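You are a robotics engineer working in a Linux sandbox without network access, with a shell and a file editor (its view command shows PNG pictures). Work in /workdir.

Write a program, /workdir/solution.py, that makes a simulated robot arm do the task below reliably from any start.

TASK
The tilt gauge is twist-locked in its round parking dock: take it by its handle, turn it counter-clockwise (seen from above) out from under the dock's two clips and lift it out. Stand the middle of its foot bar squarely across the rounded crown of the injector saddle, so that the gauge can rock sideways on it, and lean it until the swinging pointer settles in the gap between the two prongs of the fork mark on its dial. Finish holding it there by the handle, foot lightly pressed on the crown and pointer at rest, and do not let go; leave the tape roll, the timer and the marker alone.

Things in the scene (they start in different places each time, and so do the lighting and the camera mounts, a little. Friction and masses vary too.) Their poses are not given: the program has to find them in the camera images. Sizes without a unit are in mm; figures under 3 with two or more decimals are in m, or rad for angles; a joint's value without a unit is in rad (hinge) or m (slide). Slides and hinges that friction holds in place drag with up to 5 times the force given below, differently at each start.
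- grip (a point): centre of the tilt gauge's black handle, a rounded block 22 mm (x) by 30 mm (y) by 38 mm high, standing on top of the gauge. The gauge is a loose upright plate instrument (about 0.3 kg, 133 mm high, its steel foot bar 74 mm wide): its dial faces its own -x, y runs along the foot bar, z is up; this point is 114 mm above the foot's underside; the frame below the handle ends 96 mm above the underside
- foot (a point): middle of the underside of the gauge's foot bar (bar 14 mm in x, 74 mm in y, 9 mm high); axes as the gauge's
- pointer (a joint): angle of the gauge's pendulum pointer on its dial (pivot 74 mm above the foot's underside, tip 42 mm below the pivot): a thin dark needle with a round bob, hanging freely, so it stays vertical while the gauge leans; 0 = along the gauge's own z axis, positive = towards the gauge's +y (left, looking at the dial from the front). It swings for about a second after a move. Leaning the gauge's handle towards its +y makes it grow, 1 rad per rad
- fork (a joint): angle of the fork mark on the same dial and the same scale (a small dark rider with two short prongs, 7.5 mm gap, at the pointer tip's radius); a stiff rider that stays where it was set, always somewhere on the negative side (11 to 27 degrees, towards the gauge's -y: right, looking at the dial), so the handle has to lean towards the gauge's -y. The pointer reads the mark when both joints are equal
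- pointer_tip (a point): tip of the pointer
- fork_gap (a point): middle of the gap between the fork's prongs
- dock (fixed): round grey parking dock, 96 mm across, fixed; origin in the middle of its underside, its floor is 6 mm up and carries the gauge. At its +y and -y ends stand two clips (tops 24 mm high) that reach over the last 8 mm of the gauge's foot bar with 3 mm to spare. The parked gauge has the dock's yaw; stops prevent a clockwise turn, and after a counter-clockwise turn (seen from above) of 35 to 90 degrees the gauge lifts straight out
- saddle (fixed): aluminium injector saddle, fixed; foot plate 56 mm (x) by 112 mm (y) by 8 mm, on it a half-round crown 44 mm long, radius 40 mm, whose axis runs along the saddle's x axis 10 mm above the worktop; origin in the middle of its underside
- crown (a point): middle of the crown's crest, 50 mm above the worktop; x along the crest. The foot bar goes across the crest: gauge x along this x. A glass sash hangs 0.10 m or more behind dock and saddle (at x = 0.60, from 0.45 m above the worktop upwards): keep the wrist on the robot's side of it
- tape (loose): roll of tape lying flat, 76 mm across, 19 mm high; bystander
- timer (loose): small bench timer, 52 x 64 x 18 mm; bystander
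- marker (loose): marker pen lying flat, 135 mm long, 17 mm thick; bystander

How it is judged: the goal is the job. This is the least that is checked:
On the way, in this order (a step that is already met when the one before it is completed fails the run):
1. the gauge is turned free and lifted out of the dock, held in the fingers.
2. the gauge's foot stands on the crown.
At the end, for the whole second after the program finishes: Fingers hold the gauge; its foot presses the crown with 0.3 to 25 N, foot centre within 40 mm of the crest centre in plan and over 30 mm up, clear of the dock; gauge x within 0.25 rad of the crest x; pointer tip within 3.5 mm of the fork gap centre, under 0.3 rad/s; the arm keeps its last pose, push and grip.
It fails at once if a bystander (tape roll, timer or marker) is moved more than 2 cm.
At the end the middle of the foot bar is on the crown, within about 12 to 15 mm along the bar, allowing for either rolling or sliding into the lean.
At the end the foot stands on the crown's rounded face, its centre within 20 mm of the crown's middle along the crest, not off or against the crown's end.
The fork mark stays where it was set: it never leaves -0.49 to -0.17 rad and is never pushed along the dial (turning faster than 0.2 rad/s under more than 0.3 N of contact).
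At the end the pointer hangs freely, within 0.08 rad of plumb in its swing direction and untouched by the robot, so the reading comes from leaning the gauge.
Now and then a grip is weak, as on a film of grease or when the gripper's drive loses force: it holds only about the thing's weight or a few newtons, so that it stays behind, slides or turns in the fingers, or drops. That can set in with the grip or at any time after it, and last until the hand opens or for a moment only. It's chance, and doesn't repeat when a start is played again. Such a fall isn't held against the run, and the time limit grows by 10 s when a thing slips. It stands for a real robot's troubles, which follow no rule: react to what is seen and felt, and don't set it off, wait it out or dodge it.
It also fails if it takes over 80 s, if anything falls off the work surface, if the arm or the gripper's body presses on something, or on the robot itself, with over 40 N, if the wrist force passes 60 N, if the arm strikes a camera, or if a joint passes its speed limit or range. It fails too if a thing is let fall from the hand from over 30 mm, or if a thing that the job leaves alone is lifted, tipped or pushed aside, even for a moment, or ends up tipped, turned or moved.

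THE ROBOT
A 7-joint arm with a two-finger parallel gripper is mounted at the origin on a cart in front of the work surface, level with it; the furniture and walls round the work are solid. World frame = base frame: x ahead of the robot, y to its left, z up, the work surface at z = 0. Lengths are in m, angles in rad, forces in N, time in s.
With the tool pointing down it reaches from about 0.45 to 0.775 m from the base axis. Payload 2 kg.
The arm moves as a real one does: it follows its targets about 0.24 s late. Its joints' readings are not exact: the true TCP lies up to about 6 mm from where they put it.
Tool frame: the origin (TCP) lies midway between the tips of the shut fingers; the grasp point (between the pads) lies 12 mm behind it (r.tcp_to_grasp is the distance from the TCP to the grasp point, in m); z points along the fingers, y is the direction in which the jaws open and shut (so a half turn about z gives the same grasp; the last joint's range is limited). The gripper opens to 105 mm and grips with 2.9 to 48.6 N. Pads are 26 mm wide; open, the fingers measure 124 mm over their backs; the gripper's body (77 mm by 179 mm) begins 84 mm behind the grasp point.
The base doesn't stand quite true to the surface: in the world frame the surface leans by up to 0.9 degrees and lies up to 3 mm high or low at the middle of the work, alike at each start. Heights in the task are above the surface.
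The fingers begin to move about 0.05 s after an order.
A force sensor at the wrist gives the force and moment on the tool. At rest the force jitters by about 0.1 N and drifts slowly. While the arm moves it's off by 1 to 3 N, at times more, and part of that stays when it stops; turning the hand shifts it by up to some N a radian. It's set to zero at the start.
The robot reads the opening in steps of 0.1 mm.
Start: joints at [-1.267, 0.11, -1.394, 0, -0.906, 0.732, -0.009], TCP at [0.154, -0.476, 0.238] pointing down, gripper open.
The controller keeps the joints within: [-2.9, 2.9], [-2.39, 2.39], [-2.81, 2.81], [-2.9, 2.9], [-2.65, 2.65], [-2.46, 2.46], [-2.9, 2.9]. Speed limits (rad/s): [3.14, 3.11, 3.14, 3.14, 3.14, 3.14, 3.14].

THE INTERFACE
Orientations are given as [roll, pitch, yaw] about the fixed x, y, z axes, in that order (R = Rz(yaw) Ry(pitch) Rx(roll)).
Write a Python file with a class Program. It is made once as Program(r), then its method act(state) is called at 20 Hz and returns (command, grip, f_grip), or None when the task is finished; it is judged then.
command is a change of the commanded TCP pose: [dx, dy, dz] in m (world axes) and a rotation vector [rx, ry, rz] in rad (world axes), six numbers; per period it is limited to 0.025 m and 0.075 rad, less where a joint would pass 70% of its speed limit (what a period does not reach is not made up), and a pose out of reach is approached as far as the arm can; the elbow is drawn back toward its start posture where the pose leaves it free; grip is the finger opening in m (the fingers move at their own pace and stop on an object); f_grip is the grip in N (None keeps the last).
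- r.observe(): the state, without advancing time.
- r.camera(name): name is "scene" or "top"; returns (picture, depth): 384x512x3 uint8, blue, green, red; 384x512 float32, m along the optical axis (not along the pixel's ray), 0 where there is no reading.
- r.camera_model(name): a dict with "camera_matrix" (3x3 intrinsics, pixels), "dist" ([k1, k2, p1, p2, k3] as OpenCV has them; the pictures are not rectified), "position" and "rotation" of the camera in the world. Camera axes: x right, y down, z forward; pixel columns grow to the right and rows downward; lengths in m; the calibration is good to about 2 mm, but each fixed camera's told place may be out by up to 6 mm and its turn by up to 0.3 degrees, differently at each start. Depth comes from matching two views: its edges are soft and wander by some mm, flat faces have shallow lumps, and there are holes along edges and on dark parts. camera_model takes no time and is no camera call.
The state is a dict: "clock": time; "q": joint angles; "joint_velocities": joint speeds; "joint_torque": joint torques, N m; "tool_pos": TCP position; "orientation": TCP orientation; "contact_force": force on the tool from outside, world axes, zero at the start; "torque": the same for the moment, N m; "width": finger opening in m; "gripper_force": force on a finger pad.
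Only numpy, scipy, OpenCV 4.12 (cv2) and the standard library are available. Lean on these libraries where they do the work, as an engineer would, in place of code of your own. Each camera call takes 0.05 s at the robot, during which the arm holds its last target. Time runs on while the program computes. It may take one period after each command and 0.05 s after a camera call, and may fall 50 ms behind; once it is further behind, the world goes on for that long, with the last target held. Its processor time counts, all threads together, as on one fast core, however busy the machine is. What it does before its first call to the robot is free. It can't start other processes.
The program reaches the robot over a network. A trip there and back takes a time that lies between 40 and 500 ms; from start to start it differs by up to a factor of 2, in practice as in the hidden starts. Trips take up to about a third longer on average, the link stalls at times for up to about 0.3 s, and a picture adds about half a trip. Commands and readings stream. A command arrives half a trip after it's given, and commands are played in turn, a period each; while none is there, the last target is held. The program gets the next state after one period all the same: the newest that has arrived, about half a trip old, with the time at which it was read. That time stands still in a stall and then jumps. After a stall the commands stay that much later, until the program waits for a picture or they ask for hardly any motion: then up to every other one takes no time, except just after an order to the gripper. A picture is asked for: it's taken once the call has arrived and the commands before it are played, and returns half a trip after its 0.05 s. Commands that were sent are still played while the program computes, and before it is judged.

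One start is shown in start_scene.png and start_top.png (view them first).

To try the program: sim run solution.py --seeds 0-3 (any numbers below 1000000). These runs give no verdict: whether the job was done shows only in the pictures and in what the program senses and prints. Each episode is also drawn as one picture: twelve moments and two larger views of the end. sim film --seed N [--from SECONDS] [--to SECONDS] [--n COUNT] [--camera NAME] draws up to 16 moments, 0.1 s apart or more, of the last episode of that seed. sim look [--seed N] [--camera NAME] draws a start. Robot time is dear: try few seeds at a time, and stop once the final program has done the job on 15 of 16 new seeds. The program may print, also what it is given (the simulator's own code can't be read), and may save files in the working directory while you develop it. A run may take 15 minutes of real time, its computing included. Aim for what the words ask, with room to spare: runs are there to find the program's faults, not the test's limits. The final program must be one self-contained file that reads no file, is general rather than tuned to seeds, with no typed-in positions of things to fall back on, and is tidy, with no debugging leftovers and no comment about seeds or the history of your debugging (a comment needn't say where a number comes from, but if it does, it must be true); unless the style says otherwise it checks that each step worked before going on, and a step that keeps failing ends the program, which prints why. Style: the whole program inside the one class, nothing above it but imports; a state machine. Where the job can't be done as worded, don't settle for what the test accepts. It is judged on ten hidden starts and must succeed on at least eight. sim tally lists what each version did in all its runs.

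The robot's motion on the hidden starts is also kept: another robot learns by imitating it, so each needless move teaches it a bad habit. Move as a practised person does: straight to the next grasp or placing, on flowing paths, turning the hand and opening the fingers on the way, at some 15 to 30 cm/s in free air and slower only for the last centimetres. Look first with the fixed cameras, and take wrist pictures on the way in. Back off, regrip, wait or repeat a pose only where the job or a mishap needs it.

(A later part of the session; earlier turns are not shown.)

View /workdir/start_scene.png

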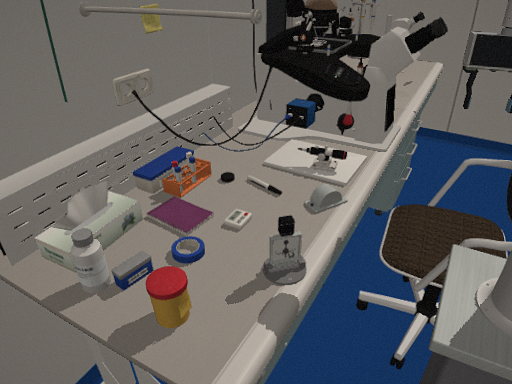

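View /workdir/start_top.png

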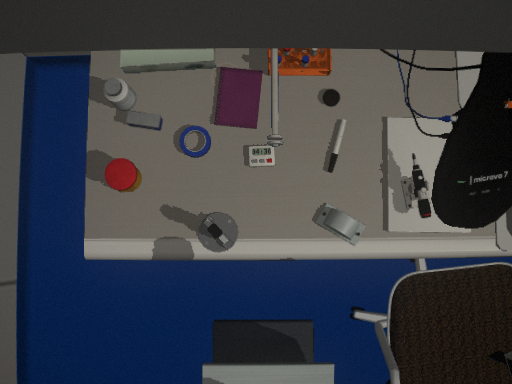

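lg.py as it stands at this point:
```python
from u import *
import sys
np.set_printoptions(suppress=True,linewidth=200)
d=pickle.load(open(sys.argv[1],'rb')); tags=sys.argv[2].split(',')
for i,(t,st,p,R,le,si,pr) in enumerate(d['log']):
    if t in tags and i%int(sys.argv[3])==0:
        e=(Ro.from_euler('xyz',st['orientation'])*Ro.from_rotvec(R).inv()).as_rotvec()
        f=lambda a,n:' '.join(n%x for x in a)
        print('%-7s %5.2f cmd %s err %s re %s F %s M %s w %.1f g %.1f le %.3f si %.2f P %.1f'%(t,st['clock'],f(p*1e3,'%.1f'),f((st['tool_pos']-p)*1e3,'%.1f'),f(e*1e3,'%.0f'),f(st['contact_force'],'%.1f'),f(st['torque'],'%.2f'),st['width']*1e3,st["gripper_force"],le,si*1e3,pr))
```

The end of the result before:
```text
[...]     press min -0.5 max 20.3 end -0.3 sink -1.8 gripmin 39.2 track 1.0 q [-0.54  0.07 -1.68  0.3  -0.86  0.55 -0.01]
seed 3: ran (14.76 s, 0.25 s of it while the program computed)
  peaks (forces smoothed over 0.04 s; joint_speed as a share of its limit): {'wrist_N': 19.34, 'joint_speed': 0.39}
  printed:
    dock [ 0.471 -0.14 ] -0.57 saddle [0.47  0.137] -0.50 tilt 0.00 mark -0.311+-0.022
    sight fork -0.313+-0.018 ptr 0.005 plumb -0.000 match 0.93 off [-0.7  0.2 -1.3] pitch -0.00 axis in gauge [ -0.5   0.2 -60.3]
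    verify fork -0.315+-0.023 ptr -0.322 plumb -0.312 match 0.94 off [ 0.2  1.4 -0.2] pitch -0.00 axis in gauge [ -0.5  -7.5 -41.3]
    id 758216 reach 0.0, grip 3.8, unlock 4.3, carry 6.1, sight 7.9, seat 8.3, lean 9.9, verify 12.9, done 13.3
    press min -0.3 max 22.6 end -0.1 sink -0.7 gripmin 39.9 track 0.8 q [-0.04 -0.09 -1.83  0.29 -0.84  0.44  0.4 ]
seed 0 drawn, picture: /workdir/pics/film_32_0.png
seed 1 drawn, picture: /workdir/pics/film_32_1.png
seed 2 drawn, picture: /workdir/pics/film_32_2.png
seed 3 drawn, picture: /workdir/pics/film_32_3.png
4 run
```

```bash
cd /workdir; python3 lg.py d/x_730799.pkl sight,seat,lean,verify 2; echo; python3 lg.py d/x_758216.pkl grip,unlock,carry,sight,seat,lean,verify 2
```

View /workdir/pics/film_32_0.png

```text
seat     8.91 cmd 488.0 -73.6 169.8 err 0.1 0.2 1.1 re -0 -1 -2 F -0.6 -0.0 -3.5 M -0.01 0.01 -0.01 w 29.7 g 39.9 le 0.000 si -3.00 P 0.0
seat     9.01 cmd 488.2 -73.4 168.5 err -0.1 -0.2 2.3 re -1 -1 -23 F -0.6 0.1 -3.5 M -0.01 0.01 -0.02 w 29.7 g 39.9 le 0.000 si -3.00 P 0.0
seat     9.11 cmd 488.4 -73.1 165.7 err -0.4 -0.7 5.0 re -1 -1 -65 F -0.8 -0.1 -3.6 M -0.02 0.01 -0.01 w 29.7 g 39.9 le 0.000 si -3.00 P -0.0
seat     9.21 cmd 488.9 -72.5 161.6 err -0.8 -1.3 9.0 re -2 -1 -127 F -0.8 -0.2 -3.6 M -0.02 0.01 -0.00 w 29.7 g 39.9 le 0.000 si -3.00 P -0.1
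seat     9.31 cmd 489.3 -72.0 157.5 err -1.1 -1.9 13.0 re -3 -1 -188 F -0.7 -0.3 -3.5 M -0.01 0.01 0.00 w 29.7 g 39.9 le 0.000 si -3.00 P 0.0
seat     9.41 cmd 489.6 -71.6 154.8 err -1.3 -2.2 14.8 re -4 -1 -214 F -0.9 0.0 -3.0 M -0.01 0.01 -0.01 w 29.7 g 39.9 le 0.000 si -3.00 P 0.5
seat     9.51 cmd 489.7 -71.5 153.4 err -1.2 -2.5 14.2 re -3 -1 -204 F -0.7 0.1 -3.8 M -0.01 -0.01 -0.01 w 29.7 g 39.9 le 0.000 si -3.00 P -0.2
seat     9.61 cmd 489.7 -71.4 153.0 err -1.0 -2.5 11.5 re -3 -1 -161 F 0.2 -0.4 -2.6 M -0.02 0.01 -0.00 w 29.7 g 39.9 le 0.000 si -2.75 P 0.9
seat     9.71 cmd 489.7 -71.4 152.5 err -0.8 -2.6 8.3 re -2 -1 -109 F -0.8 -0.2 -4.0 M -0.02 0.01 -0.00 w 29.7 g 39.9 le 0.000 si -2.25 P -0.5
seat     9.81 cmd 489.7 -71.4 152.0 err -0.7 -2.6 5.6 re -1 -1 -64 F -0.6 -0.3 -3.6 M -0.03 0.01 -0.00 w 29.7 g 39.9 le 0.000 si -1.75 P -0.1
seat     9.91 cmd 489.7 -71.4 151.5 err -0.6 -2.6 3.9 re -1 -1 -34 F -0.9 0.1 -3.7 M -0.02 0.02 -0.00 w 29.7 g 39.9 le 0.000 si -1.25 P -0.2
seat    10.01 cmd 489.7 -71.4 151.0 err -0.4 -2.6 3.3 re -1 -1 -17 F -1.0 -0.1 -3.8 M -0.02 0.01 -0.00 w 29.7 g 39.9 le 0.000 si -0.75 P -0.3
seat    10.11 cmd 489.7 -71.4 150.5 err -0.3 -2.6 3.1 re -1 -1 -10 F -0.8 0.0 -3.4 M -0.02 0.01 -0.01 w 29.7 g 39.9 le 0.000 si -0.25 P 0.2
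seat    10.21 cmd 489.7 -71.4 150.0 err -0.2 -2.3 3.1 re -1 -1 -6 F -0.9 0.0 -3.6 M -0.03 0.01 -0.00 w 29.7 g 39.9 le 0.000 si 0.25 P -0.1
seat    10.31 cmd 489.7 -71.4 149.5 err -0.1 -1.5 3.0 re -1 -1 -3 F -0.6 -0.4 -3.6 M -0.02 0.01 -0.00 w 29.7 g 39.9 le 0.000 si 0.75 P -0.1
seat    10.41 cmd 489.7 -71.4 149.0 err 0.0 -0.9 3.0 re -1 -1 -1 F -0.9 0.0 -3.4 M -0.01 0.01 -0.00 w 29.7 g 39.9 le 0.000 si 1.25 P 0.1
lean    10.51 cmd 489.7 -71.4 150.7 err 0.0 -0.6 0.8 re -1 -1 -1 F -0.7 -0.2 -0.9 M -0.09 0.05 0.00 w 29.7 g 39.9 le 0.000 si -0.43 P 2.6
lean    10.61 cmd 489.7 -71.6 150.6 err 0.2 -0.5 0.8 re -2 -2 -0 F -1.1 -0.5 -0.7 M -0.13 0.16 -0.01 w 29.7 g 39.9 le 0.001 si -0.40 P 2.8
lean    10.71 cmd 489.6 -72.0 150.7 err 0.5 -0.1 0.7 re -5 -2 -0 F -1.7 -0.8 5.7 M -0.18 0.45 0.00 w 29.7 g 39.9 le 0.004 si -0.45 P 9.2
lean    10.81 cmd 489.5 -72.8 150.8 err 0.7 0.7 0.6 re -12 -1 0 F -2.1 -0.7 8.6 M -0.19 0.57 -0.01 w 29.7 g 39.9 le 0.011 si -0.55 P 12.1
lean    10.91 cmd 489.2 -74.1 150.9 err 0.9 2.0 0.5 re -22 1 0 F -1.9 -0.7 8.5 M -0.18 0.58 -0.00 w 29.7 g 39.9 le 0.021 si -0.65 P 12.0
lean    11.01 cmd 488.9 -75.9 150.9 err 1.2 3.9 0.5 re -37 3 1 F -2.1 -0.7 8.4 M -0.18 0.57 -0.01 w 29.7 g 39.9 le 0.036 si -0.76 P 11.9
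lean    11.11 cmd 488.5 -78.3 150.9 err 1.6 6.3 0.5 re -56 6 5 F -2.2 -0.6 8.3 M -0.13 0.55 -0.01 w 29.7 g 39.9 le 0.056 si -0.86 P 11.8
lean    11.21 cmd 488.1 -81.2 150.9 err 2.1 9.1 0.5 re -78 10 9 F -2.1 0.1 8.3 M -0.06 0.53 -0.01 w 29.7 g 39.9 le 0.080 si -0.96 P 11.8
lean    11.31 cmd 487.5 -84.6 150.7 err 2.6 11.8 0.7 re -98 13 11 F -2.5 -0.8 9.3 M -0.15 0.59 -0.00 w 29.7 g 39.9 le 0.107 si -1.08 P 12.9
lean    11.41 cmd 486.9 -88.4 150.4 err 3.1 14.3 0.9 re -116 15 12 F -2.3 -0.5 8.2 M 0.04 0.69 0.00 w 29.7 g 39.9 le 0.138 si -1.19 P 11.7
lean    11.51 cmd 486.2 -92.5 149.9 err 3.8 16.6 1.5 re -132 17 12 F -1.7 0.4 1.8 M 0.11 0.42 0.01 w 29.7 g 39.9 le 0.171 si -1.23 P 5.3
lean    11.61 cmd 485.5 -96.7 149.3 err 4.4 18.5 1.9 re -145 17 11 F -2.6 0.7 9.6 M 0.43 0.68 0.03 w 29.7 g 39.9 le 0.206 si -1.32 P 13.1
lean    11.71 cmd 484.8 -101.1 148.6 err 4.6 20.1 2.4 re -154 19 9 F -1.8 2.0 14.9 M 1.05 0.47 0.03 w 29.7 g 39.8 le 0.241 si -1.49 P 18.2
lean    11.81 cmd 484.0 -105.4 147.9 err 4.8 21.2 2.9 re -161 19 9 F -1.7 1.9 15.5 M 1.11 0.38 0.03 w 29.7 g 39.8 le 0.277 si -1.71 P 18.7
lean    11.91 cmd 483.3 -109.5 147.0 err 5.3 21.2 3.3 re -165 19 8 F -0.9 1.3 15.7 M 1.04 0.35 0.05 w 29.7 g 39.8 le 0.311 si -1.92 P 18.8
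lean    12.01 cmd 482.7 -113.4 146.1 err 5.6 20.6 3.6 re -164 19 7 F -1.3 0.2 14.3 M 0.94 0.23 0.04 w 29.7 g 39.8 le 0.343 si -2.11 P 17.5
lean    12.11 cmd 482.1 -117.0 145.1 err 5.6 19.5 3.7 re -160 18 7 F -0.6 -0.1 13.8 M 0.78 0.09 0.02 w 29.7 g 39.9 le 0.372 si -2.29 P 17.0
lean    12.21 cmd 481.6 -120.0 144.2 err 5.4 17.9 3.6 re -152 17 6 F -0.6 -1.1 12.9 M 0.62 0.00 0.00 w 29.7 g 39.9 le 0.398 si -2.45 P 16.2
lean    12.31 cmd 481.1 -122.6 143.4 err 5.1 16.0 3.3 re -140 15 5 F -0.3 -1.1 11.5 M 0.47 -0.06 -0.02 w 29.7 g 39.9 le 0.419 si -2.60 P 14.7
lean    12.41 cmd 480.8 -124.7 142.8 err 4.6 13.8 2.7 re -125 13 4 F -0.9 -1.2 9.9 M 0.33 -0.08 -0.02 w 29.7 g 39.9 le 0.437 si -2.73 P 13.1
lean    12.51 cmd 480.5 -126.3 142.3 err 4.1 11.4 2.0 re -107 11 3 F -0.3 -1.1 8.9 M 0.20 -0.11 -0.04 w 29.7 g 39.9 le 0.449 si -2.84 P 12.0
lean    12.61 cmd 480.3 -127.3 142.0 err 3.5 8.9 1.1 re -89 8 2 F -0.5 -1.5 8.2 M 0.10 -0.10 -0.04 w 29.7 g 39.9 le 0.458 si -2.94 P 11.5
lean    12.71 cmd 480.2 -127.9 141.8 err 2.9 6.5 0.1 re -70 6 1 F -0.4 -2.6 7.4 M -0.00 -0.09 -0.05 w 29.7 g 39.9 le 0.463 si -3.03 P 11.1
lean    12.81 cmd 480.2 -128.1 141.8 err 2.4 4.2 -0.9 re -52 3 1 F -0.2 -1.8 6.3 M -0.09 -0.08 -0.05 w 29.7 g 39.9 le 0.465 si -3.11 P 9.7
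lean    12.91 cmd 480.2 -128.2 141.8 err 1.9 2.3 -1.8 re -37 1 0 F -0.4 -2.5 5.3 M -0.18 -0.07 -0.06 w 29.7 g 39.9 le 0.465 si -3.18 P 9.1
lean    13.01 cmd 480.2 -128.2 141.9 err 1.6 0.9 -2.4 re -25 -1 0 F 0.1 -2.8 4.8 M -0.25 -0.08 -0.06 w 29.7 g 39.9 le 0.465 si -3.23 P 8.6
lean    13.11 cmd 480.2 -128.2 141.9 err 0.8 0.3 -2.6 re -16 -1 0 F 0.1 -1.1 -1.6 M -0.84 -0.03 -0.07 w 29.7 g 39.9 le 0.465 si -3.21 P 2.1
lean    13.21 cmd 480.2 -128.2 141.8 err -0.9 0.9 -2.3 re -6 3 1 F -0.8 -0.1 -3.4 M -0.72 0.18 0.03 w 29.7 g 39.9 le 0.465 si -3.15 P 0.1
lean    13.31 cmd 480.2 -128.2 141.7 err -0.6 0.4 -1.3 re -3 1 1 F -0.6 -0.3 -3.7 M -0.76 0.13 0.01 w 29.7 g 39.9 le 0.465 si -3.07 P -0.0
lean    13.41 cmd 480.2 -128.1 141.7 err -0.2 -0.1 -0.3 re -2 -0 -0 F -0.9 -0.2 -3.5 M -0.75 0.14 0.01 w 29.7 g 39.9 le 0.465 si -3.00 P 0.1
lean    13.51 cmd 480.2 -128.1 141.6 err -0.0 -0.3 0.3 re -1 -1 -0 F -1.0 0.1 -3.4 M -0.75 0.15 0.02 w 29.7 g 39.9 le 0.465 si -2.92 P 0.1
lean    13.61 cmd 480.2 -128.1 141.6 err -0.0 -0.4 0.6 re -1 -1 -0 F -0.9 0.1 -3.4 M -0.75 0.14 0.02 w 29.7 g 39.9 le 0.465 si -2.85 P 0.1
lean    13.71 cmd 480.2 -128.0 141.5 err 0.0 -0.4 0.8 re -1 -1 -1 F -0.9 -0.1 -3.4 M -0.77 0.14 0.02 w 29.7 g 39.9 le 0.465 si -2.78 P 0.2
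lean    13.81 cmd 480.2 -128.0 141.4 err 0.0 -0.4 0.9 re -1 -1 -1 F -1.1 -0.0 -3.5 M -0.75 0.14 0.01 w 29.7 g 39.9 le 0.465 si -2.70 P 0.1
lean    13.91 cmd 480.2 -128.0 141.4 err -0.0 -0.4 1.0 re -0 -1 -1 F -0.9 0.0 -3.3 M -0.75 0.15 0.02 w 29.7 g 39.9 le 0.465 si -2.63 P 0.2
lean    14.01 cmd 480.2 -127.9 141.3 err -0.0 -0.4 1.1 re -0 -1 -0 F -1.0 0.1 -3.4 M -0.75 0.15 0.02 w 29.7 g 39.9 le 0.465 si -2.56 P 0.1
lean    14.11 cmd 480.2 -127.9 141.2 err -0.1 -0.4 1.0 re -0 -1 -0 F -1.0 0.1 -3.3 M -0.74 0.16 0.02 w 29.7 g 39.9 le 0.465 si -2.48 P 0.1

grip     3.83 cmd 472.5 -139.8 112.2 err -0.5 -0.6 14.4 re 0 1 -1 F 0.1 0.4 -0.8 M -0.01 0.01 -0.00 w 66.0 g 0.0 le 0.000 si 0.00 P 0.0
grip     3.93 cmd 472.5 -139.8 112.2 err -0.6 -0.4 6.7 re -0 1 -1 F 0.1 0.3 -0.3 M -0.02 -0.01 0.00 w 66.0 g 0.0 le 0.000 si 0.00 P 0.0
grip     4.03 cmd 472.5 -139.8 112.2 err -0.3 -0.4 3.1 re -0 -0 -0 F 0.0 -0.2 -0.5 M -0.00 -0.01 -0.00 w 65.7 g 0.0 le 0.000 si 0.00 P 0.0
grip     4.13 cmd 472.5 -139.8 112.2 err 0.1 -0.4 1.9 re -1 -1 -0 F -0.1 -0.2 -0.2 M 0.00 -0.01 0.00 w 53.9 g 0.0 le 0.000 si 0.00 P 0.0
grip     4.23 cmd 472.5 -139.8 112.2 err 0.3 -0.4 1.4 re -1 -2 -0 F -0.2 -0.0 -0.1 M -0.01 0.01 -0.00 w 37.3 g 0.0 le 0.000 si 0.00 P 0.0
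unlock   4.33 cmd 472.5 -139.8 112.2 err 0.3 -0.4 1.2 re -1 -2 -18 F -0.5 -0.2 1.4 M -0.08 0.07 0.01 w 29.9 g 39.9 le 0.000 si 0.00 P 0.0
unlock   4.43 cmd 472.5 -139.8 112.2 err 0.4 -0.4 1.1 re -2 -2 -46 F -0.6 -0.1 2.3 M -0.09 0.12 0.01 w 29.9 g 39.9 le 0.000 si 0.00 P 0.0
unlock   4.53 cmd 472.5 -139.8 112.4 err 0.4 -0.4 1.0 re -2 -2 -101 F -0.9 -0.1 3.3 M -0.09 0.16 0.02 w 29.9 g 39.9 le 0.000 si 0.00 P 0.0
unlock   4.63 cmd 472.5 -139.8 112.5 err 0.4 -0.4 0.8 re -3 -2 -179 F -1.0 0.1 4.1 M -0.08 0.19 -0.02 w 29.9 g 39.9 le 0.000 si 0.00 P 0.0
unlock   4.73 cmd 472.5 -139.8 112.7 err 0.5 -0.4 0.6 re -5 -2 -269 F -0.7 0.4 4.7 M 0.02 0.17 -0.03 w 29.9 g 39.9 le 0.000 si 0.00 P 0.0
unlock   4.83 cmd 472.6 -139.8 112.9 err 0.5 -0.4 0.4 re -6 -2 -367 F -0.8 1.1 4.7 M 0.05 0.17 -0.05 w 29.9 g 39.9 le 0.000 si 0.00 P 0.0
unlock   4.93 cmd 472.6 -139.8 113.0 err 0.5 -0.4 0.3 re -7 -2 -451 F -0.5 0.4 4.4 M 0.04 0.14 -0.04 w 29.9 g 39.9 le 0.000 si 0.00 P 0.0
unlock   5.03 cmd 472.6 -139.8 113.1 err 0.5 -0.4 0.2 re -8 -2 -514 F 0.0 0.3 3.9 M 0.05 0.09 -0.04 w 29.9 g 39.9 le 0.000 si 0.00 P 0.0
unlock   5.13 cmd 472.6 -139.8 113.2 err 0.5 -0.4 0.1 re -8 -2 -548 F 0.4 0.1 4.2 M 0.07 0.03 -0.04 w 29.9 g 39.9 le 0.000 si 0.00 P 0.0
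unlock   5.23 cmd 472.6 -139.8 113.4 err 0.5 -0.4 -0.1 re -8 -2 -540 F -0.2 -0.6 4.4 M 0.14 -0.02 -0.04 w 29.9 g 39.9 le 0.000 si 0.00 P 0.0
unlock   5.33 cmd 472.6 -139.8 114.1 err 0.5 -0.4 -0.8 re -7 -2 -498 F 0.2 0.4 4.4 M 0.20 -0.01 -0.03 w 29.9 g 39.9 le 0.000 si 0.00 P 0.0
unlock   5.43 cmd 472.6 -139.8 119.7 err 0.4 -0.4 -6.4 re -6 -2 -421 F 0.6 0.6 4.7 M 0.27 -0.12 -0.04 w 29.9 g 39.9 le 0.000 si 0.00 P 0.0
unlock   5.53 cmd 472.8 -139.8 131.9 err 0.3 -0.4 -18.6 re -5 -2 -313 F 0.6 0.9 4.1 M 0.35 -0.16 -0.04 w 29.9 g 39.9 le 0.000 si 0.00 P 0.0
unlock   5.63 cmd 473.0 -139.8 147.8 err 0.1 -0.4 -34.5 re -4 -2 -208 F 0.8 0.6 4.5 M 0.42 -0.19 -0.04 w 29.9 g 39.9 le 0.000 si 0.00 P 0.0
unlock   5.73 cmd 473.2 -139.8 159.6 err -0.1 -0.3 -46.3 re -3 -2 -122 F 0.6 0.9 5.3 M 0.47 -0.20 -0.05 w 29.9 g 39.9 le 0.000 si 0.00 P 0.0
unlock   5.83 cmd 473.3 -137.6 167.0 err -0.7 -2.5 -53.6 re -1 -0 -53 F 0.5 -0.4 -3.8 M -0.05 -0.11 0.00 w 29.9 g 39.9 le 0.000 si 0.00 P 0.0
unlock   5.93 cmd 473.3 -128.8 172.2 err -3.5 -10.4 -54.2 re 2 9 11 F -0.5 0.8 -4.5 M 0.03 0.00 0.01 w 29.9 g 39.9 le 0.000 si 0.00 P 0.0
unlock   6.03 cmd 473.3 -115.5 176.2 err -2.6 -24.0 -44.0 re 3 8 72 F -1.0 -0.2 -3.4 M -0.00 0.02 -0.00 w 29.9 g 39.9 le 0.000 si 0.00 P 0.0
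carry    6.13 cmd 473.3 -98.1 179.5 err 0.1 -42.3 -31.0 re 1 -0 136 F 0.1 -0.9 -2.8 M -0.02 -0.06 0.01 w 29.9 g 39.9 le 0.000 si 0.00 P 0.0
carry    6.23 cmd 473.3 -76.8 182.2 err 0.7 -62.7 -22.2 re 1 -3 204 F -1.1 -0.9 -2.6 M -0.09 -0.01 0.00 w 29.9 g 39.9 le 0.000 si 0.00 P 0.0
carry    6.33 cmd 473.2 -54.5 184.1 err 0.3 -79.4 -16.8 re 2 -2 259 F -0.8 -0.4 -3.9 M -0.07 0.00 0.00 w 29.9 g 39.9 le 0.000 si 0.00 P 0.0
carry    6.43 cmd 473.2 -32.2 185.5 err 0.3 -91.7 -13.0 re 2 -2 300 F -0.0 -0.9 -3.8 M -0.08 -0.00 0.01 w 29.9 g 39.9 le 0.000 si 0.00 P 0.0
carry    6.53 cmd 473.1 -9.9 186.5 err 1.2 -99.9 -9.1 re 2 -3 326 F -1.3 -0.5 -3.3 M -0.07 0.01 0.00 w 29.9 g 39.9 le 0.000 si 0.00 P 0.0
carry    6.63 cmd 473.1 12.4 187.2 err 3.2 -104.5 -4.6 re 0 -7 341 F 0.5 0.8 -3.0 M -0.04 -0.01 -0.01 w 29.9 g 39.9 le 0.000 si 0.00 P 0.0
carry    6.73 cmd 473.0 34.7 187.7 err 4.8 -106.4 -1.3 re -1 -10 348 F 0.4 0.2 -2.8 M -0.02 -0.02 0.01 w 29.9 g 39.9 le 0.000 si 0.00 P 0.0
carry    6.83 cmd 472.9 57.0 187.9 err 4.8 -107.1 0.4 re -1 -10 351 F -0.8 0.1 -3.9 M -0.01 0.01 -0.00 w 29.9 g 39.9 le 0.000 si 0.00 P 0.0
carry    6.93 cmd 472.8 79.3 187.7 err 4.8 -107.3 2.0 re -1 -10 353 F 0.3 -0.4 -3.5 M -0.01 0.01 0.00 w 29.9 g 39.9 le 0.000 si 0.00 P 0.0
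carry    7.03 cmd 472.8 99.1 186.8 err 4.9 -104.9 3.8 re -2 -10 345 F 0.3 -0.9 -3.5 M -0.01 -0.01 -0.00 w 29.9 g 39.9 le 0.000 si 0.00 P 0.0
carry    7.13 cmd 472.7 114.9 185.3 err 4.2 -98.4 5.3 re -2 -9 323 F 1.2 0.2 -5.2 M -0.01 -0.01 0.01 w 29.9 g 39.9 le 0.000 si 0.00 P 0.0
carry    7.23 cmd 472.6 126.6 183.2 err 2.5 -88.1 7.4 re -2 -7 287 F 0.7 -0.8 -3.8 M -0.01 -0.02 0.00 w 29.9 g 39.9 le 0.000 si 0.00 P 0.0
carry    7.33 cmd 472.5 134.2 180.4 err 1.0 -73.9 10.6 re -3 -6 239 F -1.3 -0.7 -2.5 M 0.00 0.01 0.01 w 29.9 g 39.9 le 0.000 si 0.00 P 0.0
carry    7.43 cmd 472.5 137.0 177.2 err 0.1 -56.3 13.5 re -4 -5 180 F 0.2 0.2 -3.9 M 0.03 -0.01 0.01 w 29.9 g 39.9 le 0.000 si 0.00 P 0.0
carry    7.53 cmd 472.5 137.1 176.5 err -0.6 -38.7 13.0 re -5 -4 122 F 1.3 -0.2 -3.5 M 0.04 0.00 0.00 w 29.9 g 39.9 le 0.000 si 0.00 P 0.0
carry    7.63 cmd 472.5 137.1 176.5 err -0.6 -24.4 11.3 re -6 -4 74 F 0.1 0.8 -3.3 M 0.06 -0.01 0.00 w 29.9 g 39.9 le 0.000 si 0.00 P 0.0
carry    7.73 cmd 472.5 137.1 176.5 err -1.2 -14.2 9.0 re -7 -3 40 F 0.1 -0.6 -3.0 M -0.02 -0.02 0.00 w 29.9 g 39.9 le 0.000 si 0.00 P 0.0
carry    7.83 cmd 472.5 137.1 176.5 err -2.1 -7.8 6.6 re -7 -0 20 F -0.2 -0.5 -3.3 M 0.03 0.02 0.00 w 29.9 g 39.9 le 0.000 si 0.00 P 0.0
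sight    7.93 cmd 472.5 137.1 176.5 err -1.2 -4.1 4.7 re -5 -1 9 F -0.4 0.2 -2.9 M 0.02 -0.01 -0.00 w 29.9 g 39.9 le 0.000 si 0.00 P 0.0
seat     8.38 cmd 472.5 137.0 174.5 err 0.6 -0.5 3.6 re -1 -3 -0 F -0.3 -0.4 -3.4 M -0.03 -0.00 0.00 w 29.9 g 39.9 le 0.000 si -3.00 P 0.1
seat     8.47 cmd 472.7 136.8 168.7 err 0.5 -0.1 9.3 re -1 -3 -0 F -0.3 -0.4 -3.4 M -0.03 -0.00 0.00 w 29.9 g 39.9 le 0.000 si -3.00 P 0.2
seat     8.57 cmd 472.8 136.6 162.8 err 0.4 0.2 15.2 re -1 -3 -0 F -0.2 -0.4 -3.5 M -0.02 -0.01 0.01 w 29.9 g 39.9 le 0.000 si -3.00 P -0.0
seat     8.68 cmd 472.8 136.6 160.8 err 0.5 0.3 17.1 re -0 -3 0 F -0.3 -0.2 -3.5 M -0.02 -0.00 0.01 w 29.9 g 39.9 le 0.000 si -3.00 P 0.1
seat     8.78 cmd 472.8 136.6 160.3 err 1.0 0.5 16.5 re -0 -4 0 F -0.3 0.2 -3.0 M -0.01 -0.02 0.01 w 29.9 g 39.9 le 0.000 si -2.50 P 0.5
seat     8.88 cmd 472.8 136.6 159.8 err 0.7 0.4 12.8 re -0 -3 -0 F -0.5 -0.4 -3.2 M -0.02 -0.02 0.01 w 29.9 g 39.9 le 0.000 si -2.00 P 0.3
seat     8.97 cmd 472.8 136.6 159.3 err 0.0 0.2 7.9 re -1 -1 -0 F 0.7 -0.4 -3.5 M -0.02 -0.01 -0.00 w 29.9 g 39.9 le 0.000 si -1.50 P 0.0
seat     9.07 cmd 472.8 136.6 158.8 err -0.4 0.1 4.7 re -1 -0 -0 F -0.1 0.3 -3.7 M -0.02 0.00 0.00 w 29.9 g 39.9 le 0.000 si -1.00 P -0.1
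seat     9.18 cmd 472.8 136.6 158.3 err -0.2 0.1 3.6 re -1 -1 -0 F -0.2 -0.2 -3.1 M -0.02 -0.02 0.00 w 29.9 g 39.9 le 0.000 si -0.50 P 0.4
seat     9.28 cmd 472.8 136.6 157.8 err 0.0 0.2 3.3 re -1 -1 -0 F -0.6 -0.3 -3.4 M -0.02 -0.01 0.00 w 29.9 g 39.9 le 0.000 si 0.00 P 0.1
seat     9.38 cmd 472.8 136.6 157.3 err 0.1 0.2 3.2 re -1 -2 0 F -0.6 -0.0 -3.3 M -0.02 -0.00 0.00 w 29.9 g 39.9 le 0.000 si 0.50 P 0.2
seat     9.47 cmd 472.8 136.6 156.8 err 0.0 0.2 3.1 re -1 -1 1 F -0.5 -0.3 -3.3 M -0.02 -0.01 0.01 w 29.9 g 39.9 le 0.000 si 1.00 P 0.3
seat     9.57 cmd 472.8 136.6 156.3 err 0.0 0.2 3.0 re -1 -1 1 F -0.3 -0.2 -3.0 M -0.02 -0.01 0.00 w 29.9 g 39.9 le 0.000 si 1.50 P 0.5
seat     9.68 cmd 472.8 136.6 155.8 err -0.0 0.2 3.0 re -1 -1 1 F -0.3 -0.3 -3.2 M -0.02 -0.01 0.00 w 29.9 g 39.9 le 0.000 si 2.00 P 0.3
seat     9.78 cmd 472.8 136.6 155.3 err -0.0 0.2 3.0 re -1 -1 1 F -0.3 -0.1 -3.0 M -0.02 -0.01 0.01 w 29.9 g 39.9 le 0.000 si 2.50 P 0.5
lean     9.88 cmd 472.8 136.6 157.1 err 0.0 0.2 0.8 re -1 -1 1 F -0.4 -0.4 -0.3 M -0.07 0.03 0.02 w 29.9 g 39.9 le 0.000 si 0.78 P 3.2
lean     9.97 cmd 472.7 136.4 157.0 err 0.2 0.3 0.8 re -2 -1 1 F -0.7 -0.5 -0.2 M -0.16 0.12 0.01 w 29.9 g 39.9 le 0.002 si 0.80 P 3.3
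lean    10.07 cmd 472.4 135.9 157.1 err 0.7 0.9 0.7 re -7 1 1 F -1.0 -1.2 6.5 M -0.44 0.33 0.01 w 29.9 g 39.9 le 0.007 si 0.74 P 10.0
lean    10.18 cmd 471.8 134.8 157.2 err 1.4 2.0 0.6 re -15 6 1 F -1.3 -1.7 9.0 M -0.56 0.43 0.01 w 29.9 g 39.9 le 0.017 si 0.63 P 12.5
lean    10.28 cmd 470.8 133.1 157.3 err 2.3 3.7 0.5 re -29 13 2 F -1.2 -1.8 8.8 M -0.55 0.42 0.02 w 29.9 g 39.9 le 0.032 si 0.52 P 12.3
lean    10.38 cmd 469.6 130.8 157.3 err 3.6 6.0 0.5 re -47 23 3 F -1.3 -1.8 8.8 M -0.54 0.42 0.02 w 29.9 g 39.9 le 0.053 si 0.41 P 12.3
lean    10.47 cmd 468.0 128.0 157.4 err 5.2 8.8 0.3 re -68 35 5 F -1.8 -3.1 18.4 M -0.98 0.58 0.02 w 29.9 g 39.9 le 0.079 si 0.17 P 21.9
lean    10.57 cmd 466.3 124.8 157.4 err 6.7 11.3 0.3 re -87 46 5 F -1.7 -2.8 18.5 M -0.94 0.57 0.02 w 29.9 g 39.9 le 0.108 si -0.09 P 22.0
lean    10.68 cmd 464.3 121.3 157.2 err 7.9 13.6 0.4 re -104 55 6 F -1.8 -3.1 17.3 M -0.90 0.58 0.02 w 29.9 g 39.9 le 0.140 si -0.32 P 20.9
lean    10.78 cmd 462.4 117.7 156.9 err 8.9 15.5 0.7 re -117 63 6 F -1.7 -2.7 16.0 M -0.76 0.52 0.02 w 29.9 g 39.9 le 0.172 si -0.55 P 19.6
lean    10.88 cmd 460.5 114.2 156.5 err 9.6 16.8 1.0 re -125 67 7 F -1.3 -2.4 15.0 M -0.55 0.43 0.01 w 29.9 g 39.9 le 0.204 si -0.76 P 18.7
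lean    10.97 cmd 458.7 111.0 156.1 err 9.9 17.4 1.3 re -126 69 7 F -0.8 -1.8 13.2 M -0.30 0.32 0.00 w 29.9 g 39.9 le 0.233 si -0.95 P 16.8
lean    11.07 cmd 457.1 108.2 155.6 err 9.8 17.4 1.6 re -122 67 7 F -1.0 -0.5 10.8 M 0.00 0.20 0.00 w 29.9 g 39.9 le 0.259 si -1.10 P 14.3
lean    11.18 cmd 455.9 106.0 155.1 err 9.2 16.6 1.8 re -112 62 6 F -0.6 0.4 9.3 M 0.35 0.06 0.02 w 29.9 g 39.9 le 0.280 si -1.22 P 12.6
lean    11.28 cmd 454.9 104.3 154.7 err 8.3 15.0 1.7 re -98 54 6 F -0.5 0.4 7.6 M 0.37 -0.03 0.01 w 29.9 g 39.9 le 0.296 si -1.32 P 10.8
lean    11.38 cmd 454.3 103.2 154.5 err 6.8 12.4 1.3 re -81 45 5 F -0.0 0.2 7.2 M 0.24 -0.04 -0.00 w 29.9 g 39.9 le 0.306 si -1.40 P 10.3
lean    11.47 cmd 454.0 102.6 154.4 err 5.2 9.7 0.7 re -62 35 4 F -0.9 -0.3 5.3 M 0.13 -0.03 0.01 w 29.9 g 39.9 le 0.311 si -1.46 P 8.6
lean    11.57 cmd 453.9 102.4 154.4 err 3.6 7.0 0.1 re -43 25 4 F -0.7 -0.3 5.0 M 0.03 -0.03 -0.01 w 29.9 g 39.9 le 0.312 si -1.51 P 8.3
lean    11.68 cmd 453.9 102.4 154.4 err 2.3 4.7 -0.6 re -27 17 3 F -0.4 -0.9 3.1 M -0.09 -0.00 -0.01 w 29.9 g 39.9 le 0.312 si -1.54 P 6.5
lean    11.78 cmd 453.9 102.4 154.4 err 0.6 2.5 -1.2 re -16 11 2 F -0.5 -0.7 -1.8 M -0.36 0.14 0.00 w 29.9 g 39.9 le 0.312 si -1.51 P 1.8
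lean    11.88 cmd 453.9 102.4 154.3 err -0.5 1.0 -1.4 re -8 8 1 F -0.2 -0.1 -3.6 M -0.43 0.23 0.01 w 29.9 g 39.9 le 0.312 si -1.43 P -0.1
lean    11.97 cmd 453.9 102.5 154.2 err -0.3 0.3 -0.7 re -4 3 0 F -0.1 0.0 -3.7 M -0.43 0.20 0.01 w 29.9 g 39.9 le 0.312 si -1.35 P -0.3
lean    12.07 cmd 453.9 102.5 154.2 err -0.0 -0.0 0.2 re -2 1 -0 F -0.1 -0.3 -3.5 M -0.44 0.21 0.01 w 29.9 g 39.9 le 0.312 si -1.28 P -0.0
lean    12.18 cmd 453.9 102.5 154.1 err 0.1 -0.1 0.6 re -1 -0 -0 F 0.0 0.1 -3.3 M -0.44 0.22 0.01 w 29.9 g 39.9 le 0.312 si -1.20 P 0.1
lean    12.28 cmd 454.0 102.5 154.0 err 0.1 -0.2 0.7 re -1 -1 -0 F -0.1 -0.0 -3.4 M -0.43 0.21 0.00 w 29.9 g 39.9 le 0.312 si -1.13 P 0.0
lean    12.38 cmd 454.0 102.5 154.0 err 0.0 -0.3 0.8 re -1 -1 -0 F -0.3 -0.1 -3.4 M -0.43 0.22 0.01 w 29.9 g 39.9 le 0.312 si -1.05 P 0.0
lean    12.47 cmd 454.0 102.6 153.9 err -0.0 -0.3 0.9 re -1 -1 -0 F -0.2 -0.1 -3.5 M -0.43 0.22 0.01 w 29.9 g 39.9 le 0.312 si -0.98 P -0.1
lean    12.57 cmd 454.0 102.6 153.8 err -0.1 -0.3 0.9 re -1 -1 -0 F -0.1 0.0 -3.3 M -0.43 0.22 0.01 w 29.9 g 39.9 le 0.312 si -0.90 P 0.0
lean    12.68 cmd 454.0 102.6 153.7 err -0.2 -0.3 0.9 re -1 -1 -0 F -0.0 0.0 -3.6 M -0.43 0.22 0.00 w 29.9 g 39.9 le 0.312 si -0.83 P -0.2
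lean    12.78 cmd 454.0 102.6 153.7 err -0.2 -0.3 0.9 re -1 -1 -0 F -0.0 -0.1 -3.5 M -0.43 0.21 0.01 w 29.9 g 39.9 le 0.312 si -0.75 P -0.1
verify  12.88 cmd 454.0 102.6 153.6 err -0.3 -0.3 0.9 re -1 -1 -0 F -0.2 0.1 -3.5 M -0.43 0.22 0.01 w 29.9 g 39.9 le 0.312 si -0.71 P -0.1
```

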